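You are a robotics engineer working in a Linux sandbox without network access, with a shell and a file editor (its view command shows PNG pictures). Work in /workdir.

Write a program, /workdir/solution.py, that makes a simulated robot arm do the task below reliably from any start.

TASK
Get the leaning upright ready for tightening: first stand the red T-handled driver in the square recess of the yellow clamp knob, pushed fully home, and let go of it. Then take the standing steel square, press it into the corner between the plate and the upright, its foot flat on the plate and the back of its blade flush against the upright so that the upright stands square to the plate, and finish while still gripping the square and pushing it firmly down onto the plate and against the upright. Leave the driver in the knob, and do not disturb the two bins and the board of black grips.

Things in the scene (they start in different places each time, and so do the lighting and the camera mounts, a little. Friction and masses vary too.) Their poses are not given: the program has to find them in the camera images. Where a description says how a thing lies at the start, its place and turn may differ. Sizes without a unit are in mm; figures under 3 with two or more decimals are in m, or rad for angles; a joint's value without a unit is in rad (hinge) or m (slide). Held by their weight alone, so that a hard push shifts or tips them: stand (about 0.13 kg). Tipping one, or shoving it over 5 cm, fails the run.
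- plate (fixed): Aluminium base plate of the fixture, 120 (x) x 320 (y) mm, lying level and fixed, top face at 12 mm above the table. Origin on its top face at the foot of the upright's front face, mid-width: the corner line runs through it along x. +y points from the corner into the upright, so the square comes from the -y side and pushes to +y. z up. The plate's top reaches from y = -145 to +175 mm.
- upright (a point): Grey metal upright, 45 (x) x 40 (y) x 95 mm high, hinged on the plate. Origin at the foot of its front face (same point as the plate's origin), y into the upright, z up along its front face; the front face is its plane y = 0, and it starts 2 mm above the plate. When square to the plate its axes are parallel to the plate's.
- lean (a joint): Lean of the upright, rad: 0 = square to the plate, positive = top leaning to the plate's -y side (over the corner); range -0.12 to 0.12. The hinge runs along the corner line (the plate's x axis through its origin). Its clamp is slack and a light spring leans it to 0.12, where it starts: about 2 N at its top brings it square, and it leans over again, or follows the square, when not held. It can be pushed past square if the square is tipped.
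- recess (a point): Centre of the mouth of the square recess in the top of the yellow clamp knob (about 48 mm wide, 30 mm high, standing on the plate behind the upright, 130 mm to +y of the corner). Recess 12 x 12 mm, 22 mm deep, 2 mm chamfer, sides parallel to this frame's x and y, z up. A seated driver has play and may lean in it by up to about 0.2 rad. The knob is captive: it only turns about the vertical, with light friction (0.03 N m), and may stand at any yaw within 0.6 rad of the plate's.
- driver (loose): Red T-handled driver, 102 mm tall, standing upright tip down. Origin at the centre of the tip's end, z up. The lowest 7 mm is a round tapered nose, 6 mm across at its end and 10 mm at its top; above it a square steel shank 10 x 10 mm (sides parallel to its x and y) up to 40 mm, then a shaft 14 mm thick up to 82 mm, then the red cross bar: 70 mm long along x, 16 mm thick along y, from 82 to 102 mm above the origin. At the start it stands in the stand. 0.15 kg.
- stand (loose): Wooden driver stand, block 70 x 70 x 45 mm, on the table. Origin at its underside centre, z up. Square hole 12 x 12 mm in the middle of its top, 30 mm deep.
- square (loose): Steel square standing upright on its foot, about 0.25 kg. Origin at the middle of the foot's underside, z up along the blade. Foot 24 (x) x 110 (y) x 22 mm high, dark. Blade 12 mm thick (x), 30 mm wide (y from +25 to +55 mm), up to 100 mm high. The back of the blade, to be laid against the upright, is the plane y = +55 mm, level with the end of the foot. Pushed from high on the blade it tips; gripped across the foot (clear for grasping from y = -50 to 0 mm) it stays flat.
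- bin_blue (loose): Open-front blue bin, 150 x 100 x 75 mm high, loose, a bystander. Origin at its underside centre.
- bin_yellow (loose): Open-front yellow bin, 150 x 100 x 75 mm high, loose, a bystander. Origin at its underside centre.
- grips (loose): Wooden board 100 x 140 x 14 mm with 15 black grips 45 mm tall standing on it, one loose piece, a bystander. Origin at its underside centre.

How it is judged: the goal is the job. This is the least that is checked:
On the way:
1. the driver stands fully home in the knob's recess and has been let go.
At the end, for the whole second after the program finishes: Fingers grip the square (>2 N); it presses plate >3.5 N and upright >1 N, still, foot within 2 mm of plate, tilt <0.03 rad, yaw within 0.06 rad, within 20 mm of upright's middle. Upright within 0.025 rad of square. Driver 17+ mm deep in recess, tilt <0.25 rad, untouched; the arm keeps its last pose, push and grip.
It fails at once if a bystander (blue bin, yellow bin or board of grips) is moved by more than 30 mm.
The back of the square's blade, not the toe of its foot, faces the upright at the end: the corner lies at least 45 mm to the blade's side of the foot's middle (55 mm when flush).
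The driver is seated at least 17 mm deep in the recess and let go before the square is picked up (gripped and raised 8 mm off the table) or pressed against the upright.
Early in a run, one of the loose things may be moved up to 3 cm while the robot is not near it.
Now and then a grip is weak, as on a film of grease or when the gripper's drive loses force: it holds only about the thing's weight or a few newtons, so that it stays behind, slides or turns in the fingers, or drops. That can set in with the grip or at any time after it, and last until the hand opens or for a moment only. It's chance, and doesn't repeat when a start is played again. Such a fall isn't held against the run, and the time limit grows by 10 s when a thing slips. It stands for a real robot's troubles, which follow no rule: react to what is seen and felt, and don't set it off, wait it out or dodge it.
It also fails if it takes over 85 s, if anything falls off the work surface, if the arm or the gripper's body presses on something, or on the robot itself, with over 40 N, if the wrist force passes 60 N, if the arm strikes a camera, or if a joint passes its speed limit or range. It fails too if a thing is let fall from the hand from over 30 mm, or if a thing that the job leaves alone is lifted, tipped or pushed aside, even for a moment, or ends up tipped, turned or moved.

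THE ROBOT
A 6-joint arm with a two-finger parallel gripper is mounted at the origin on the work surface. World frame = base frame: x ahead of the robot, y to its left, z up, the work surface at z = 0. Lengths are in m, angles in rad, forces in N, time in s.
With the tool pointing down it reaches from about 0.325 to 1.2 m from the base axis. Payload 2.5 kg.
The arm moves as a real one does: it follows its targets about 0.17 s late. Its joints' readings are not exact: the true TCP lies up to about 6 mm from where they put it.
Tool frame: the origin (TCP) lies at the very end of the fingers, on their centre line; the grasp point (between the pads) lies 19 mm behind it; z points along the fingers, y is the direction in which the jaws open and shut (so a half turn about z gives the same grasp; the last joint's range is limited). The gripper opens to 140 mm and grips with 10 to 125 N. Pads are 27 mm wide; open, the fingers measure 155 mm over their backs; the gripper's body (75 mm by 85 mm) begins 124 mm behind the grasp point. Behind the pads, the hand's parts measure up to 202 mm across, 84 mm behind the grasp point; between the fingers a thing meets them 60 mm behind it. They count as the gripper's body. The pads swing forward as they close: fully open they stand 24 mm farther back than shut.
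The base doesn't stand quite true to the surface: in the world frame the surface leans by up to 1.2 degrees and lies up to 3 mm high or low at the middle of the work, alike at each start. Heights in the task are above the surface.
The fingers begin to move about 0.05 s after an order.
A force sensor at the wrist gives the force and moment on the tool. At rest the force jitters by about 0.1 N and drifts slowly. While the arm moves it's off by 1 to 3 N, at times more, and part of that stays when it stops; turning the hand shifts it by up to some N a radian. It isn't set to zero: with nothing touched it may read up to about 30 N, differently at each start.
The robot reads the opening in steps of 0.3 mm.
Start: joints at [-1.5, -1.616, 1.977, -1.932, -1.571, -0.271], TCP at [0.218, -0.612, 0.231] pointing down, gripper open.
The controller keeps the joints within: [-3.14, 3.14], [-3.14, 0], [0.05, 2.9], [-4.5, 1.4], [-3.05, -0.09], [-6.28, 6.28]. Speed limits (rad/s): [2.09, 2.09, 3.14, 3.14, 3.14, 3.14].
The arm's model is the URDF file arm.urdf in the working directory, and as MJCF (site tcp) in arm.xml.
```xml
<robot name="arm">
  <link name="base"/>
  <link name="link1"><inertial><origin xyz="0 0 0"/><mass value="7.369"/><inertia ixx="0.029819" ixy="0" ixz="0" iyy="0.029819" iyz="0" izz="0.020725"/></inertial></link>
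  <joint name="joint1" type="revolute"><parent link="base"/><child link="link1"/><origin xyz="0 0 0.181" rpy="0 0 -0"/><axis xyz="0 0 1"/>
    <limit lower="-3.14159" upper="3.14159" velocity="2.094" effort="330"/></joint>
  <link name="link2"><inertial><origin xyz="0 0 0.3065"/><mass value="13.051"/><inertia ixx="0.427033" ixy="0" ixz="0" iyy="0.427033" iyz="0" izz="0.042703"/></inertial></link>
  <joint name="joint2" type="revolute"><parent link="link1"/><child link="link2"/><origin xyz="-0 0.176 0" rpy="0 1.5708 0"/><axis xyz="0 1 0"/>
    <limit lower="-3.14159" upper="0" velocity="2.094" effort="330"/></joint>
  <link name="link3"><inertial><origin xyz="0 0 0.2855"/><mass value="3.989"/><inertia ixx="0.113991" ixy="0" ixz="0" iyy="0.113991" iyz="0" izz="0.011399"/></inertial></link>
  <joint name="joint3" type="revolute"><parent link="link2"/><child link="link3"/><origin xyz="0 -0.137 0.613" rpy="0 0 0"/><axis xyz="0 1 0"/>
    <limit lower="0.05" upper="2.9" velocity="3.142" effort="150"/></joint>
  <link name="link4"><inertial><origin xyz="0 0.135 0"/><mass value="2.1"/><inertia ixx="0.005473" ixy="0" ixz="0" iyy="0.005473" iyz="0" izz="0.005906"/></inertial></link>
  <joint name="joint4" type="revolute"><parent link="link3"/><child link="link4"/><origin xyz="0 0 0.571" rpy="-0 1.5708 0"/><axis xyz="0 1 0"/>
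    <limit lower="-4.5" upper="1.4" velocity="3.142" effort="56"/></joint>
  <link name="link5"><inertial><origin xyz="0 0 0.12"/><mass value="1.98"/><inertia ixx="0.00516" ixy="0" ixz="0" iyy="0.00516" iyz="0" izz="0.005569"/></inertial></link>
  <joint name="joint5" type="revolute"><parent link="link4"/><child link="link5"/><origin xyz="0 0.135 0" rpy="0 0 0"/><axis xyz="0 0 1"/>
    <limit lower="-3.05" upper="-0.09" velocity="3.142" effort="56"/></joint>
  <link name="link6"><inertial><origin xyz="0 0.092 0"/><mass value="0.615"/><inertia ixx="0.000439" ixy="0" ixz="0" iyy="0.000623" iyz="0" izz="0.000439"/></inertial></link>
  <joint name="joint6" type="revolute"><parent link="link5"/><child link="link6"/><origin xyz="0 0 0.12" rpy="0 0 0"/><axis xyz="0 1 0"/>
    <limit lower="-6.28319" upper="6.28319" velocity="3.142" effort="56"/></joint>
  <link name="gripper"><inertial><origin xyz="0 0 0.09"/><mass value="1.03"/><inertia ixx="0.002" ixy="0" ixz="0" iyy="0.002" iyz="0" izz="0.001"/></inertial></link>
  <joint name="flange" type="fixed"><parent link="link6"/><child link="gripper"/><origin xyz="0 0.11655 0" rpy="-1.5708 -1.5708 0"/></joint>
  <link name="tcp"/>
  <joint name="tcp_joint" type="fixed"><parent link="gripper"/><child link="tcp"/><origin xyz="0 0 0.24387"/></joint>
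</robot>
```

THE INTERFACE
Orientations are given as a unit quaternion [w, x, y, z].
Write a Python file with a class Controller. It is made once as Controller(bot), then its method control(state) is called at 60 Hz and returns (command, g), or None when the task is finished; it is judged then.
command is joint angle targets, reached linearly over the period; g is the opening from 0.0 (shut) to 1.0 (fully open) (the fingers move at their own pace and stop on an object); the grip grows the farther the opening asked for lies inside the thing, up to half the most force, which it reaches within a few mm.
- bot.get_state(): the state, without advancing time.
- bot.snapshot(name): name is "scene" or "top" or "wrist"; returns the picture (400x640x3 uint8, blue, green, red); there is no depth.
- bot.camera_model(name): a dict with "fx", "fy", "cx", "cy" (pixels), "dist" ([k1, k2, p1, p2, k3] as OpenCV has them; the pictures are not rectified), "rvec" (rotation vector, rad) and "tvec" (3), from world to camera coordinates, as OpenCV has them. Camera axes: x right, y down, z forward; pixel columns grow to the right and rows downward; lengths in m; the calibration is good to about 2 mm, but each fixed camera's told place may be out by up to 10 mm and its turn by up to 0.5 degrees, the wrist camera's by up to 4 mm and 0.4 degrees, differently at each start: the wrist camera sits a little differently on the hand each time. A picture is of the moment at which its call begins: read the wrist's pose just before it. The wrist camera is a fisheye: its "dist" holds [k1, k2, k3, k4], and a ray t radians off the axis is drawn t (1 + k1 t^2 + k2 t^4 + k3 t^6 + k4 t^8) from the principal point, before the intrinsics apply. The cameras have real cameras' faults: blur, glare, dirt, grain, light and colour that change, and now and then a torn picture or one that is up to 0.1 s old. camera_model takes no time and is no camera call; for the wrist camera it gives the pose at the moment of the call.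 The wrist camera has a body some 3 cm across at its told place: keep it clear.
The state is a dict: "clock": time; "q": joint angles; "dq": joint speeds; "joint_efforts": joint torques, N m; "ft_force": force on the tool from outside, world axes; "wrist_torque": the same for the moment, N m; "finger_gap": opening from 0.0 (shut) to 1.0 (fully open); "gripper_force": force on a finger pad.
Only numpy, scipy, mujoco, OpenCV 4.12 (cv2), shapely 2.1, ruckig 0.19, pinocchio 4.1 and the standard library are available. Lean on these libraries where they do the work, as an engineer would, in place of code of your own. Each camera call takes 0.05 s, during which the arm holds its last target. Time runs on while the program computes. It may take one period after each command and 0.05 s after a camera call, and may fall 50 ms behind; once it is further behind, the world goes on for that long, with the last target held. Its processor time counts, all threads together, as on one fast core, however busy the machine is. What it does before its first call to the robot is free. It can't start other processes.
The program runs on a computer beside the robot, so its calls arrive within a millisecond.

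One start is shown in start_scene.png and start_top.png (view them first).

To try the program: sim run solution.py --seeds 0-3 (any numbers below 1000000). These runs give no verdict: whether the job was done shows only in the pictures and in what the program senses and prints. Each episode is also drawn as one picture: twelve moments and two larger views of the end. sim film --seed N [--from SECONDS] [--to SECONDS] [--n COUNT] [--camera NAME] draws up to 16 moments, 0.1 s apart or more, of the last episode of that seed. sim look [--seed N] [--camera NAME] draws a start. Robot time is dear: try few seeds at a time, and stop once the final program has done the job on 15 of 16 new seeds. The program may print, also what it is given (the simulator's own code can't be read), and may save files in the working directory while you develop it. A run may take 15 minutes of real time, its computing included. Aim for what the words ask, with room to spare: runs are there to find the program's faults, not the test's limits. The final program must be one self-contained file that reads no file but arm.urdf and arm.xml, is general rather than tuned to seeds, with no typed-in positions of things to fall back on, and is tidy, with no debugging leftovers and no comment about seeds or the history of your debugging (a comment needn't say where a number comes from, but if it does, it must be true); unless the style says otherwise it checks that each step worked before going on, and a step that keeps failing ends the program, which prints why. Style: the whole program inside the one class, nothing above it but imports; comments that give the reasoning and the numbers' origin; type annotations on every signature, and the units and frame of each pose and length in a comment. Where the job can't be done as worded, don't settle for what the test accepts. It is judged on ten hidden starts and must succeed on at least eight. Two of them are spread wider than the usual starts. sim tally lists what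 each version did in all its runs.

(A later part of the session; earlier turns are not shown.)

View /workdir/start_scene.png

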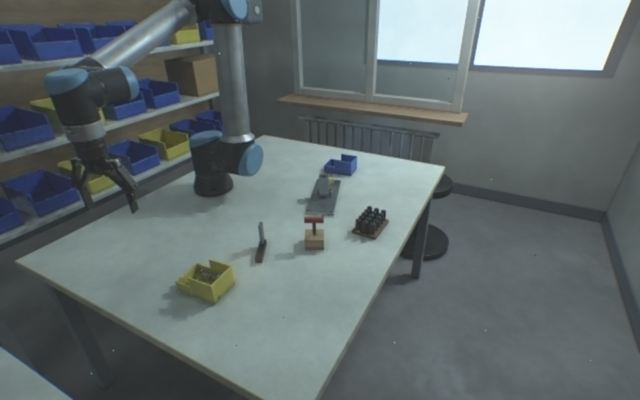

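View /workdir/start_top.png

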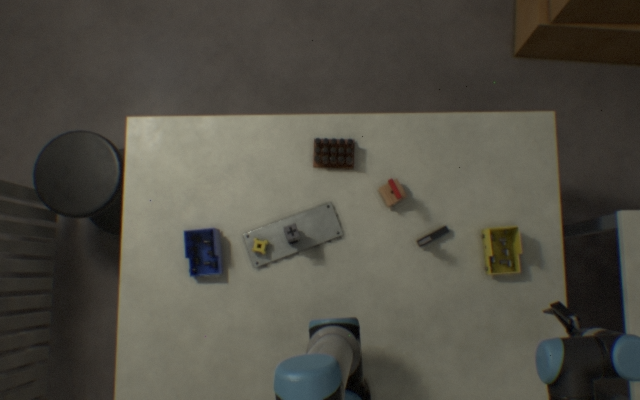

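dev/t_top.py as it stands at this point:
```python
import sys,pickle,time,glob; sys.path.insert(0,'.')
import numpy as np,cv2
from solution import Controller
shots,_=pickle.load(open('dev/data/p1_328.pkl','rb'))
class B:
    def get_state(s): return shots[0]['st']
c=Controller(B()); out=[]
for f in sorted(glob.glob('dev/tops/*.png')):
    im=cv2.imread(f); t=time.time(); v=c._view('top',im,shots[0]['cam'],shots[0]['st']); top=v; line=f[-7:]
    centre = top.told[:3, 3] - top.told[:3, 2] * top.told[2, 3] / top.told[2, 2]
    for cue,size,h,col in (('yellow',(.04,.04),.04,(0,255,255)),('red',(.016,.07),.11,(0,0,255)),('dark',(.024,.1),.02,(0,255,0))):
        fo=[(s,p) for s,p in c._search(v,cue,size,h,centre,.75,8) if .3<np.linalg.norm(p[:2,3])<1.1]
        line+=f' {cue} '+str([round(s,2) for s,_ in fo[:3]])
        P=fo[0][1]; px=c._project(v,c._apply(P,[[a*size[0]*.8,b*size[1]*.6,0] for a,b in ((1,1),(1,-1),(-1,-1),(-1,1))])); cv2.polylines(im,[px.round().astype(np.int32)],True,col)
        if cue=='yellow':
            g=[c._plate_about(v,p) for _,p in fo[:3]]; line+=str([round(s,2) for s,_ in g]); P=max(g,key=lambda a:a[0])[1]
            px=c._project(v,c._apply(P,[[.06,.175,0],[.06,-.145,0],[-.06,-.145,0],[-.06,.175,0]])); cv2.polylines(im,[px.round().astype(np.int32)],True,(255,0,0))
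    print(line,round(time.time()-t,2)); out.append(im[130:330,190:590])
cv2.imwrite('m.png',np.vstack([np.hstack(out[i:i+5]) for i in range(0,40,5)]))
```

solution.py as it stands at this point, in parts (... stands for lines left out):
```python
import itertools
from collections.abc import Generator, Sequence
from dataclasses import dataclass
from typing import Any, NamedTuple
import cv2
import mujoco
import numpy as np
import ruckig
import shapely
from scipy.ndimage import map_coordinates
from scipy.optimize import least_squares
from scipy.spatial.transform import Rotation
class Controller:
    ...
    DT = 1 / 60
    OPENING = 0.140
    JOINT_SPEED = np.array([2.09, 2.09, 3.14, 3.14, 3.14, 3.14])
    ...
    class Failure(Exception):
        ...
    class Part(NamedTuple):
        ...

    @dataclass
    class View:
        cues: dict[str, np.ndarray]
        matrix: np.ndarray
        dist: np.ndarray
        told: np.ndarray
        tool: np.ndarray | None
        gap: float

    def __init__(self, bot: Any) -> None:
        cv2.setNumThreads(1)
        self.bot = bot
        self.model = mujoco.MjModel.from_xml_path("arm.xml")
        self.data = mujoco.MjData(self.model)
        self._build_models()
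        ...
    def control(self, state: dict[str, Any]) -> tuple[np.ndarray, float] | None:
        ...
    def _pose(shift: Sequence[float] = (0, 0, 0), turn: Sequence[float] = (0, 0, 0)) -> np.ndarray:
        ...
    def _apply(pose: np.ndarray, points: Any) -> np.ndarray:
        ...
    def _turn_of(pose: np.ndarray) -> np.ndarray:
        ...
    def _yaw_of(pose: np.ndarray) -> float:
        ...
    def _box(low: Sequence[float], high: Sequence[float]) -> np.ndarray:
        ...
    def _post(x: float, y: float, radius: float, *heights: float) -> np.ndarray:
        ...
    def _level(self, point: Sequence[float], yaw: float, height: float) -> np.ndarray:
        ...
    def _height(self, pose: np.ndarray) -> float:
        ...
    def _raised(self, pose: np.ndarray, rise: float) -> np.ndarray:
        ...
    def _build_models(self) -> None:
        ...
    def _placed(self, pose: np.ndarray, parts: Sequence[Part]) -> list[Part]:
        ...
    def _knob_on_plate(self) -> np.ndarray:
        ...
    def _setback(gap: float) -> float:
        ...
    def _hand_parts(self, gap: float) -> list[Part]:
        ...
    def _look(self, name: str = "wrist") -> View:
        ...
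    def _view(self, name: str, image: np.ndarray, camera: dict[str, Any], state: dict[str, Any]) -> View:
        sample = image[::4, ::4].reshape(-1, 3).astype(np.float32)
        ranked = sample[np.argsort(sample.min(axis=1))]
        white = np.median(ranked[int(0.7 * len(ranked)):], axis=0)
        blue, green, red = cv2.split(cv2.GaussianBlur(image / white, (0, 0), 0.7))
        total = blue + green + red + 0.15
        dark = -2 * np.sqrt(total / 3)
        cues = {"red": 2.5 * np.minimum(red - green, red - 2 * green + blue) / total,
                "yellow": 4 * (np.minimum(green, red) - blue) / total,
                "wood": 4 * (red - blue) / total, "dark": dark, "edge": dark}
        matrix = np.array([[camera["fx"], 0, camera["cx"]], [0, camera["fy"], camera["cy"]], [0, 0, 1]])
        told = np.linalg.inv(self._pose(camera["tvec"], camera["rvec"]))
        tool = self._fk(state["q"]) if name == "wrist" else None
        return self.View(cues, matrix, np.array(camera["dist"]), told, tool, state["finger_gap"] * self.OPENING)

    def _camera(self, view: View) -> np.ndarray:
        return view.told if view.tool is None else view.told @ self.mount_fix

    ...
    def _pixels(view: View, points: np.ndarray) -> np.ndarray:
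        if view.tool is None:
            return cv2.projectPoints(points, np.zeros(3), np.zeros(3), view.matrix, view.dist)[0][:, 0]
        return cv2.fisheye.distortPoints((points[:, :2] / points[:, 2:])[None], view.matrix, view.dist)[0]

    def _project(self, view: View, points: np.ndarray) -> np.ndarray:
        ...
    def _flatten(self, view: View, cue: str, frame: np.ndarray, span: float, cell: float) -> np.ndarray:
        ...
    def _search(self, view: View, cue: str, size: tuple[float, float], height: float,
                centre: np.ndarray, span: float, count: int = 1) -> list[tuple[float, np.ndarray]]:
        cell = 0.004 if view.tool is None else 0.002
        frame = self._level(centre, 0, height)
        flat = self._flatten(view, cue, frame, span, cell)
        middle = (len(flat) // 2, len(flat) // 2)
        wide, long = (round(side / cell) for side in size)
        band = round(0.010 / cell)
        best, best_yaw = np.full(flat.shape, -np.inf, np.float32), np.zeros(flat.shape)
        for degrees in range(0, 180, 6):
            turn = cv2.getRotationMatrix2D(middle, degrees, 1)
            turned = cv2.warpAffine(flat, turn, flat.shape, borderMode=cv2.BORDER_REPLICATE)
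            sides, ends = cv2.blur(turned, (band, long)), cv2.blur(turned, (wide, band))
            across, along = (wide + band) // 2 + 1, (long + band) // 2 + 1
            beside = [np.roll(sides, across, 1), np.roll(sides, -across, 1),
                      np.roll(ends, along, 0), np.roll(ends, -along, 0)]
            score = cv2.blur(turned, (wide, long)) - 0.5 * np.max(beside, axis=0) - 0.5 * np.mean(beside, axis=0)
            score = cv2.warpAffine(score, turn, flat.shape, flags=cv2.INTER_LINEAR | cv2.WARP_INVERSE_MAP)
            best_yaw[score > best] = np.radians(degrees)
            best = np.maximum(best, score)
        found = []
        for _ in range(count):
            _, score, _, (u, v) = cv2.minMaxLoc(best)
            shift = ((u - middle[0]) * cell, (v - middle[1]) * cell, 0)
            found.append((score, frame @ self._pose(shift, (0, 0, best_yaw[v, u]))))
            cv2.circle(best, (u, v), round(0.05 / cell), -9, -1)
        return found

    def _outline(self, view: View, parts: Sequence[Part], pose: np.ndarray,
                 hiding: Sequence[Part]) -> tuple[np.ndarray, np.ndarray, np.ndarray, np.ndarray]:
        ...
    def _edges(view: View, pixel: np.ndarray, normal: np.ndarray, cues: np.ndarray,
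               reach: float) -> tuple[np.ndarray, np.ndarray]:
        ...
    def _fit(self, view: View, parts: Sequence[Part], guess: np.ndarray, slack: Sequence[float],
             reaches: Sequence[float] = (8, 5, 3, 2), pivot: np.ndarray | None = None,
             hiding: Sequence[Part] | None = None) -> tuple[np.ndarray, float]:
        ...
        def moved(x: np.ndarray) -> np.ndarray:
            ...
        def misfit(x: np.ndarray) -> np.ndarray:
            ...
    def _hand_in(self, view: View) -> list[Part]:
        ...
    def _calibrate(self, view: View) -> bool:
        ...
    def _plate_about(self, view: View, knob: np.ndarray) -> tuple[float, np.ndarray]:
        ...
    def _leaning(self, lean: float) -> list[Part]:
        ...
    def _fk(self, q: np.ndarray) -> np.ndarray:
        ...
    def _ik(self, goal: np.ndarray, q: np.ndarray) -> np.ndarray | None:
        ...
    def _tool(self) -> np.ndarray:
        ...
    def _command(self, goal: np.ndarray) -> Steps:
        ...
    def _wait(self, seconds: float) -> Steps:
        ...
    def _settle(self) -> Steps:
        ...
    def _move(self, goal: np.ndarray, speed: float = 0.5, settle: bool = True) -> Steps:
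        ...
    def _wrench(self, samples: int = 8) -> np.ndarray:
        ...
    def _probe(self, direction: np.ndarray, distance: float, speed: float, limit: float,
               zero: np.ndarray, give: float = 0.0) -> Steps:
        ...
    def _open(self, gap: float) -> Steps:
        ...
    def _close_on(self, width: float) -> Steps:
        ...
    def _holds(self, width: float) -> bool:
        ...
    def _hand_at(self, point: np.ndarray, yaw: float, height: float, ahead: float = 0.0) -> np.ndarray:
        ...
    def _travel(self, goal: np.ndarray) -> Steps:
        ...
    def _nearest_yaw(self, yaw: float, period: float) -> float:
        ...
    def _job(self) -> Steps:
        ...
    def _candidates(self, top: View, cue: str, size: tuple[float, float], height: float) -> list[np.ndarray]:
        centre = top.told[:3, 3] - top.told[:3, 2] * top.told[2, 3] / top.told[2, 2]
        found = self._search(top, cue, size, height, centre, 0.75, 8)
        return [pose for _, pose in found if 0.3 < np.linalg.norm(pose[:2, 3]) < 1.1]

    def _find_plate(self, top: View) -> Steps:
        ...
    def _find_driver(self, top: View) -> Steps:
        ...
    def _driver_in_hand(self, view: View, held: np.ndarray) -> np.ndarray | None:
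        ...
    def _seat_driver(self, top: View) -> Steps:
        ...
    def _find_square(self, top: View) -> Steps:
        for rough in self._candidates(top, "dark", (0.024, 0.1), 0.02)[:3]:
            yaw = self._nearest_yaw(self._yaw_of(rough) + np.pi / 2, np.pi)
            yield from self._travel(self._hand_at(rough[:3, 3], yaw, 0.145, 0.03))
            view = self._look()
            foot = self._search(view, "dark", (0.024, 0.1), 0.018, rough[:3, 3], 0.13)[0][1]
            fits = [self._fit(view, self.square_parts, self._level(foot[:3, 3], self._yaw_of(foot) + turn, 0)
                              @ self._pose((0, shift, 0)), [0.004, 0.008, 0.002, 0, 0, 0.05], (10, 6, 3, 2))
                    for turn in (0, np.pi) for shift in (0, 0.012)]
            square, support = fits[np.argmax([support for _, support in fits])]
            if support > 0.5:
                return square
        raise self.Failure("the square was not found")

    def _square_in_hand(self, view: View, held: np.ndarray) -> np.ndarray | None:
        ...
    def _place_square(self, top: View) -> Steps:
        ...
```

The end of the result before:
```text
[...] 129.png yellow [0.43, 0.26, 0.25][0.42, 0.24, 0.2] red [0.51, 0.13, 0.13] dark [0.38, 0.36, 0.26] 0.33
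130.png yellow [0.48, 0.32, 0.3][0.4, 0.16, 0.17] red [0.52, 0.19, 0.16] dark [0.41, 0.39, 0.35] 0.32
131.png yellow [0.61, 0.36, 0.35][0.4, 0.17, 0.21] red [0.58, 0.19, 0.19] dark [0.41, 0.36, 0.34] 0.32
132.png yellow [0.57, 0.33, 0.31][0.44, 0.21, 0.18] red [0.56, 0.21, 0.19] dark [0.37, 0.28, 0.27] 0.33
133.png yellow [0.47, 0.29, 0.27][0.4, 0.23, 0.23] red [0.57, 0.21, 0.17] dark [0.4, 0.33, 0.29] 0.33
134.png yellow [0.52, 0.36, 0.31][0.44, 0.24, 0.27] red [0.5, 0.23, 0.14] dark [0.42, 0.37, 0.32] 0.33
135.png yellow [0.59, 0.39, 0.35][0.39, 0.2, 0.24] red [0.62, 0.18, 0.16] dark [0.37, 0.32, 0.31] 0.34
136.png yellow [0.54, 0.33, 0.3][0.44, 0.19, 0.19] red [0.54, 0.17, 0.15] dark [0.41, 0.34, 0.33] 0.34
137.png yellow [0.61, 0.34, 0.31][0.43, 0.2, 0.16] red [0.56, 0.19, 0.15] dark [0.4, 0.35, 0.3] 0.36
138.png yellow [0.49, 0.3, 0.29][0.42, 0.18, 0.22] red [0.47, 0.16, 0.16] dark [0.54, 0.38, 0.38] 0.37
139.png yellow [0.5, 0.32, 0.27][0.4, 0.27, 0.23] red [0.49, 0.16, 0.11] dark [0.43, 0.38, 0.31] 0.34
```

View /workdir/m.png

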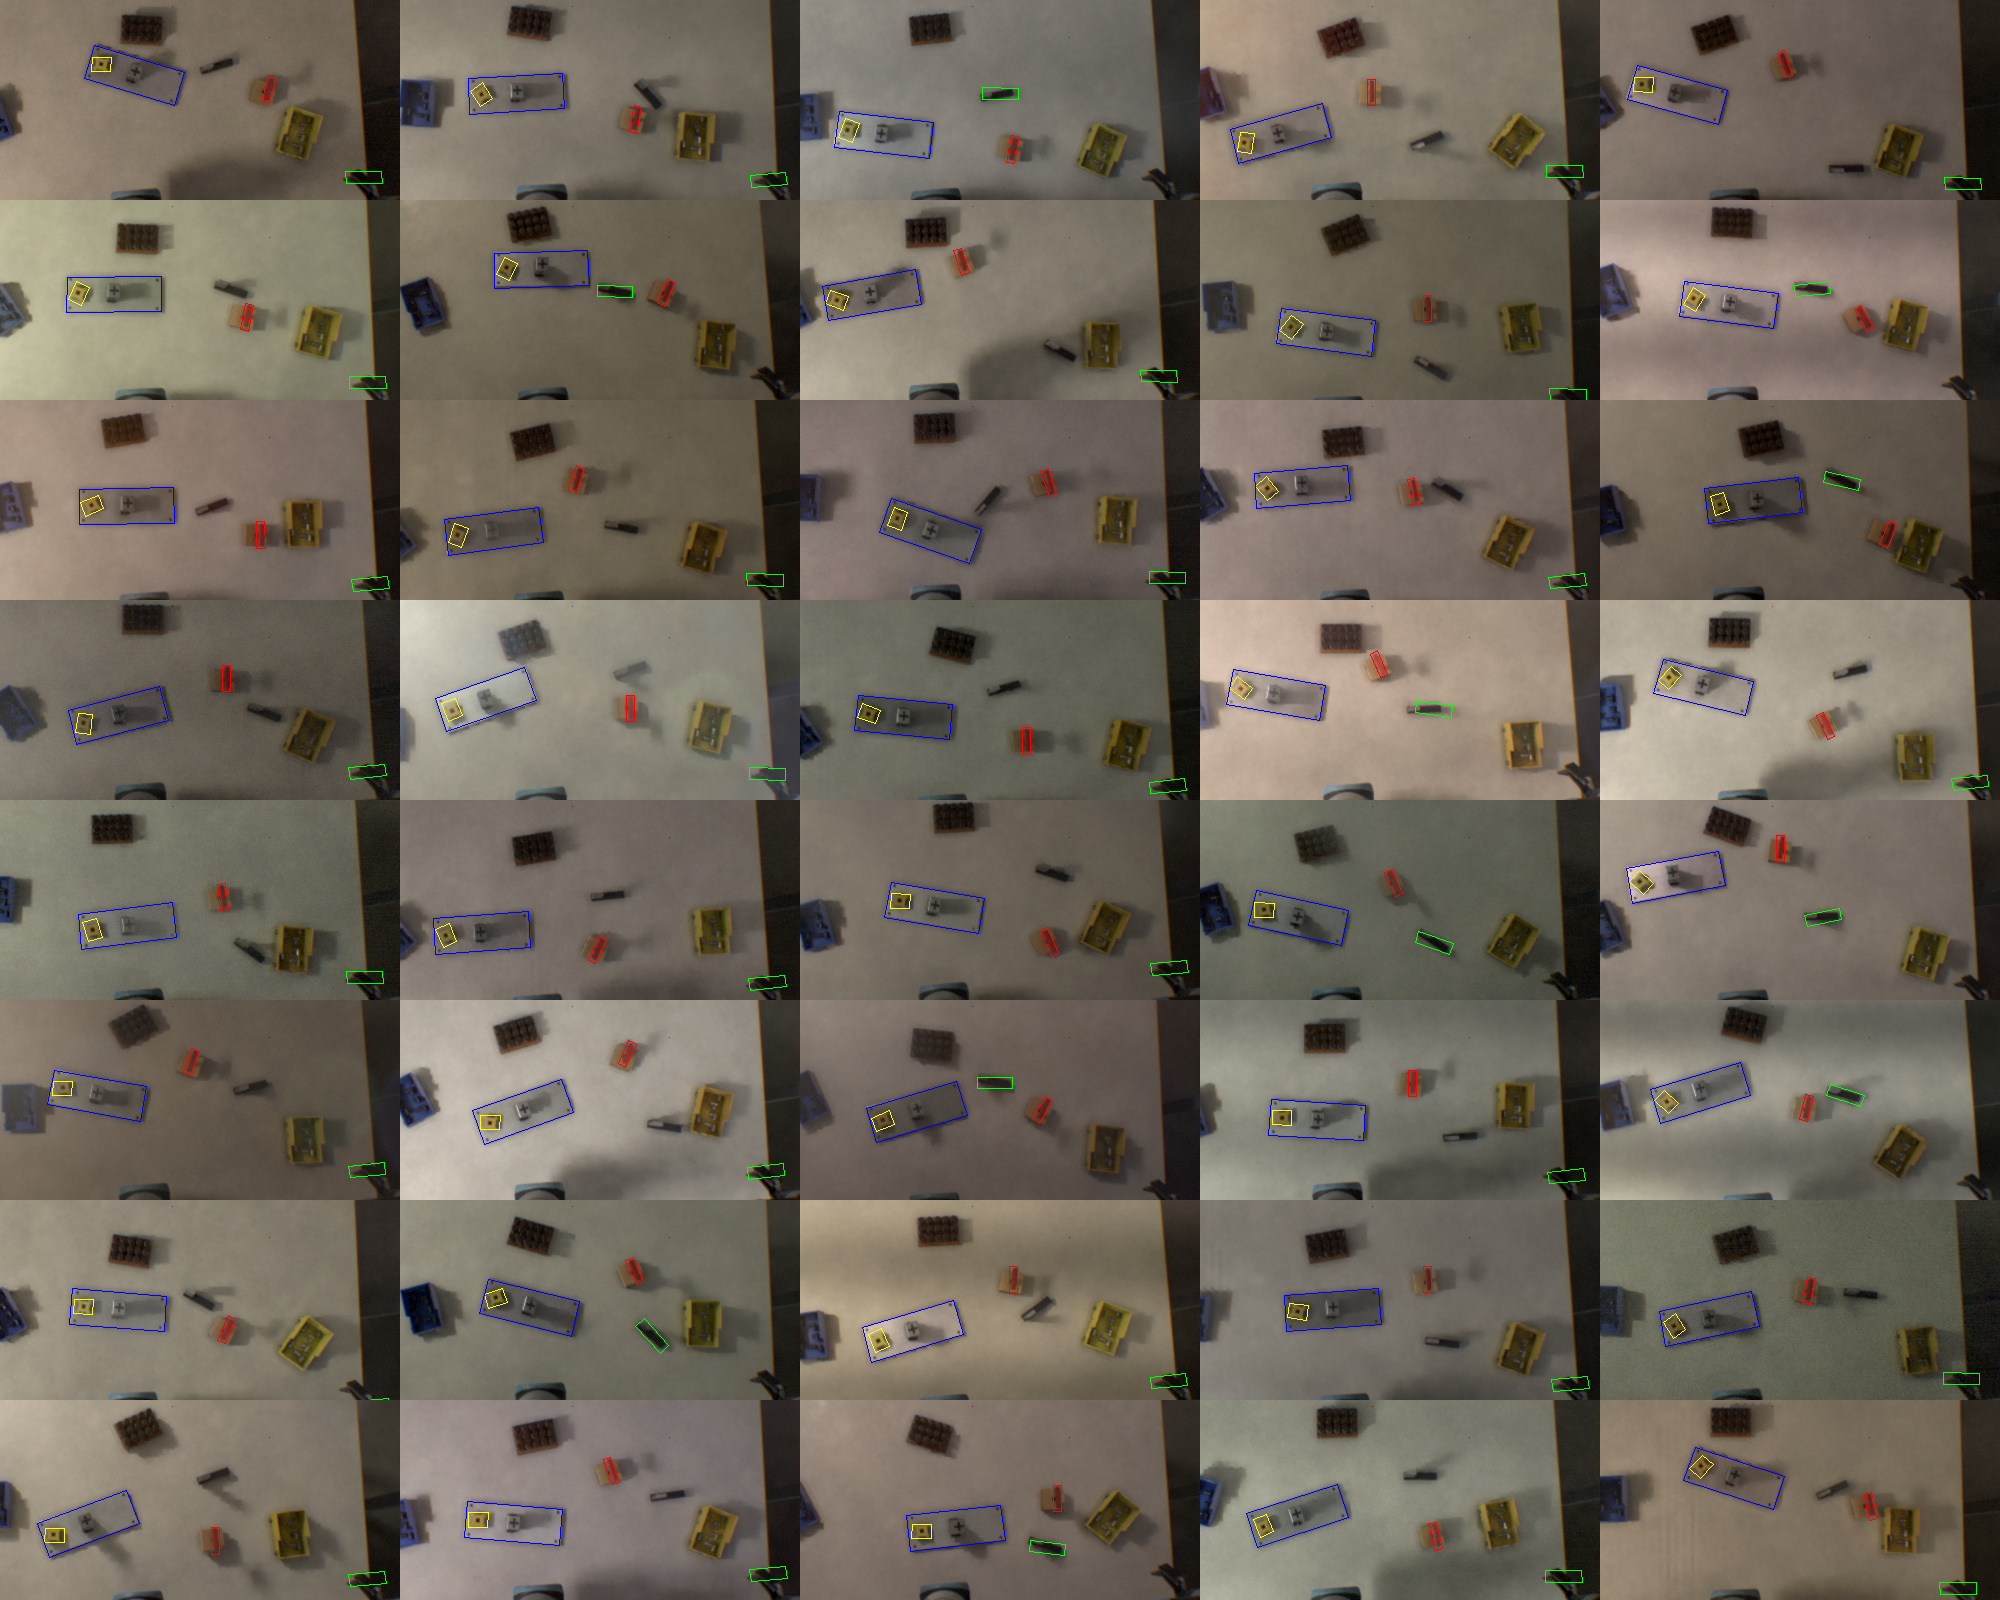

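```bash
cd /workdir; python3 - <<'E'
s=open('solution.py').read()
s=s.replace("        tool: np.ndarray | None\n","        tool: np.ndarray\n        on_wrist: bool\n")
s=s.replace('''        tool = self._fk(state["q"]) if name == "wrist" else None
        return self.View(cues, matrix, np.array(camera["dist"]), told, tool, state["finger_gap"] * self.OPENING)''','''        return self.View(cues, matrix, np.array(camera["dist"]), told, self._fk(state["q"]), name == "wrist",
                         state["finger_gap"] * self.OPENING)''')
s=s.replace("view.told if view.tool is None else view.told @ self.mount_fix","view.told @ self.mount_fix if view.on_wrist else view.told")
s=s.replace("if view.tool is None:","if not view.on_wrist:").replace("0.004 if view.tool is None else 0.002","0.002 if view.on_wrist else 0.004")
s=s.replace('''"wood": 4 * (red - blue) / total, "dark": dark, "edge": dark}''','''"wood": 4 * (red - blue) / total, "dark": dark, "edge": dark,
                "black": dark - np.maximum(tint - 0.15, 0)}''')
s=s.replace('''        dark = -2 * np.sqrt(total / 3)
''','''        dark = -2 * np.sqrt(total / 3)
        tint = 3 * (np.maximum(np.maximum(red, green), blue) - np.minimum(np.minimum(red, green), blue)) / total
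''')
s=s.replace('''        return [pose for _, pose in found if 0.3 < np.linalg.norm(pose[:2, 3]) < 1.1]''','''        hand = shapely.LineString(self._project(top, self._apply(top.tool, [(0, 0, 0), (0, 0, -0.36)])))
        return [pose for _, pose in found if 0.3 < np.linalg.norm(pose[:2, 3]) < 1.1
                and hand.distance(shapely.Point(self._project(top, pose[None, :3, 3])[0])) > 0.075 * top.matrix[0, 0]]''')
s=s.replace('"dark", (0.024, 0.1), 0.02)','"black", (0.024, 0.08), 0.02)').replace('"dark", (0.024, 0.1), 0.018','"black", (0.024, 0.08), 0.018').replace("for shift in (0, 0.012)","for shift in (0.004, 0.016)")
open('solution.py','w').write(s)
s=open('dev/t_top.py').read()
s=s.replace("('dark',(.024,.1)","('black',(.024,.08)").replace("if .3<np.linalg.norm(p[:2,3])<1.1]","if any(np.allclose(p,q) for q in cand)]").replace("        fo=[","        cand=c._candidates(v,cue,size,h); fo=[")
open('dev/t_top.py','w').write(s)
E
python3 dev/t_top.py | sed 's/yellow.*black//' | paste - - -
cat > dev/wrap.py <<'E'


import pickle as _pk, time as _tm
_Base = Controller
class Controller(_Base):
    def __init__(s, bot):
        s.shots=[]; s.log=[]; s.fits=[]; s.notes=[]
        super().__init__(bot); s.tag=abs(int(s.state['ft_force'][0]*1000))
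    def _view(s,name,image,camera,state):
        v=super()._view(name,image,camera,state); v.idx=len(s.shots); s.shots.append(dict(name=name,im=image,cam=camera,st=state,label='%.1f'%state['clock'])); return v
    def _fit(s,view,parts,guess,slack,*a,**k):
        p,sup=super()._fit(view,parts,guess,slack,*a,**k)
        s.fits.append(dict(idx=view.idx,parts=[tuple(x) for x in parts],guess=guess,pose=p,sup=sup,mount=s.mount_fix,hiding=None if k.get('hiding') is None else [tuple(x) for x in k['hiding']]))
        return p,sup
    def control(s,st):
        s.log.append(dict(st,cmd=s.q.copy(),g=s.gap,target=s.target))
        try: r=super().control(st)
        except Exception:
            import traceback; print(traceback.format_exc()); r=None
        if r is None:
            _pk.dump((s.shots,s.log,s.fits,s.plate),open(f'dev/data/r_{s.tag}.pkl','wb')); print('tag',s.tag,'t',round(st['clock'],1))
        return r
np.set_printoptions(precision=4,suppress=True,linewidth=200)
E
cat > dev/go.sh <<'E'
cd /workdir; cat solution.py dev/wrap.py $2 > dev/run.py; sim run dev/run.py --seeds $1
E
cat > dev/fits.py <<'E'
import sys,pickle; sys.path.insert(0,'.')
import numpy as np,cv2
from solution import Controller
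np.set_printoptions(precision=1,suppress=True,linewidth=200)
shots,log,fits,plate=pickle.load(open(f'dev/data/r_{sys.argv[1]}.pkl','rb'))
class B:
    def get_state(s): return shots[0]['st']
c=Controller(B()); c.plate=plate; best={}
for f in fits:
    k=(f['idx'],len(f['parts']),f['parts'][0][1])
    if k not in best or f['sup']>best[k]['sup']: best[k]=f
ims={}
for k,f in best.items():
    s=shots[f['idx']]; v=c._view(s['name'],s['im'],s['cam'],s['st']); c.mount_fix=f['mount']
    if k[0] not in ims:
        ims[k[0]]=cv2.resize(cv2.convertScaleAbs(s['im'],alpha=140/np.median(s['im'])),None,fx=2,fy=2,interpolation=cv2.INTER_CUBIC); cv2.putText(ims[k[0]],f"{k[0]} t={s['label']}",(330,25),0,.8,(0,255,255),2)
    hid=c._hand_in(v) if f['hiding'] is None else [c.Part(*x) for x in f['hiding']]
    _,px,_,_=c._outline(v,[c.Part(*x) for x in f['parts']],f['pose'],hid)
    for p in px: cv2.circle(ims[k[0]],tuple(np.round(p*2+.5).astype(int)),1,(0,255,0),-1)
    D=np.linalg.inv(f['guess'])@f['pose']; print(k,s['label'],'sup %.2f'%f['sup'],'n',len(px),'d',D[:3,3]*1e3,c._turn_of(D)*1e3,'h %.1f'%(c._height(f['pose'])*1e3))
o=[im[:700,320:1020] for i,im in ims.items() if len(sys.argv)<3 or str(i) in sys.argv[2].split(',')]
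while len(o)%3:o.append(o[0]*0)
cv2.imwrite('m.png',np.vstack([np.hstack(o[i:i+3]) for i in range(0,len(o),3)])); print('up',plate[:3,2]*1e3)
E
cp m.png m2.png; bash dev/go.sh 2
```

View /workdir/m2.png

```text
100.png  [0.48, 0.46, 0.43] 0.54	101.png  [0.37, 0.34, 0.33] 0.54	102.png  [0.49, 0.31, 0.31] 0.56
103.png  [0.44, 0.37, 0.31] 0.6	104.png  [0.38, 0.34, 0.34] 0.61	105.png  [0.34, 0.28, 0.28] 0.57
106.png  [0.52, 0.45, 0.43] 0.55	107.png  [0.52, 0.44, 0.38] 0.59	108.png  [0.3, 0.29, 0.29] 0.57
109.png  [0.42, 0.32, 0.3] 0.56	110.png  [0.28, 0.28, 0.28] 0.55	111.png  [0.41, 0.37, 0.31] 0.59
112.png  [0.39, 0.36, 0.35] 0.6	113.png  [0.4, 0.31, 0.31] 0.62	114.png  [0.4, 0.4, 0.4] 0.59
115.png  [0.5, 0.32, 0.29] 0.62	116.png  [0.24, 0.22] 0.57	117.png  [0.48, 0.42, 0.37] 0.63
118.png  [0.35, 0.28, 0.25] 0.61	119.png  [0.43, 0.37, 0.36] 0.61	120.png  [0.45, 0.41, 0.39] 0.61
121.png  [0.46, 0.33, 0.3] 0.58	122.png  [0.48, 0.38, 0.3] 0.57	123.png  [0.6, 0.54, 0.49] 0.59
124.png  [0.4, 0.38, 0.32] 0.59	125.png  [0.41, 0.27] 0.59	126.png  [0.47, 0.41, 0.38] 0.56
127.png  [0.3, 0.28, 0.28] 0.57	128.png  [0.5, 0.44, 0.33] 0.57	129.png  [0.4, 0.26, 0.23] 0.56
130.png  [0.39, 0.36, 0.3] 0.64	131.png  [0.44, 0.41, 0.37] 0.6	132.png  [0.38, 0.34, 0.33] 0.51
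133.png  [0.36, 0.35, 0.3] 0.55	134.png  [0.42, 0.4, 0.37] 0.57	135.png  [0.35, 0.32, 0.32] 0.59
136.png  [0.37, 0.34] 0.67	137.png  [0.43, 0.42, 0.36] 0.62	138.png  [0.52, 0.42, 0.4] 0.57
139.png  [0.33, 0.32] 0.52		
seed 2: ran (26.26 s, 0.39 s of it while the program computed)
  peaks (forces smoothed over 0.04 s; joint_speed as a share of its limit): {'wrist_N': 7.43, 'joint_speed': 0.66}
  printed:
    insert True [ 0.0002  0.0003 -0.0118] [ 0.0242 -2.4332 -0.435  -0.9764  0.0027  0.0051]
    seated [-0.0129 -0.0089 -0.0391]
    Stopped: the square was not found
    tag 328 t 24.8
seed 2 drawn, picture: /workdir/pics/film_4_2.png
1 run
```

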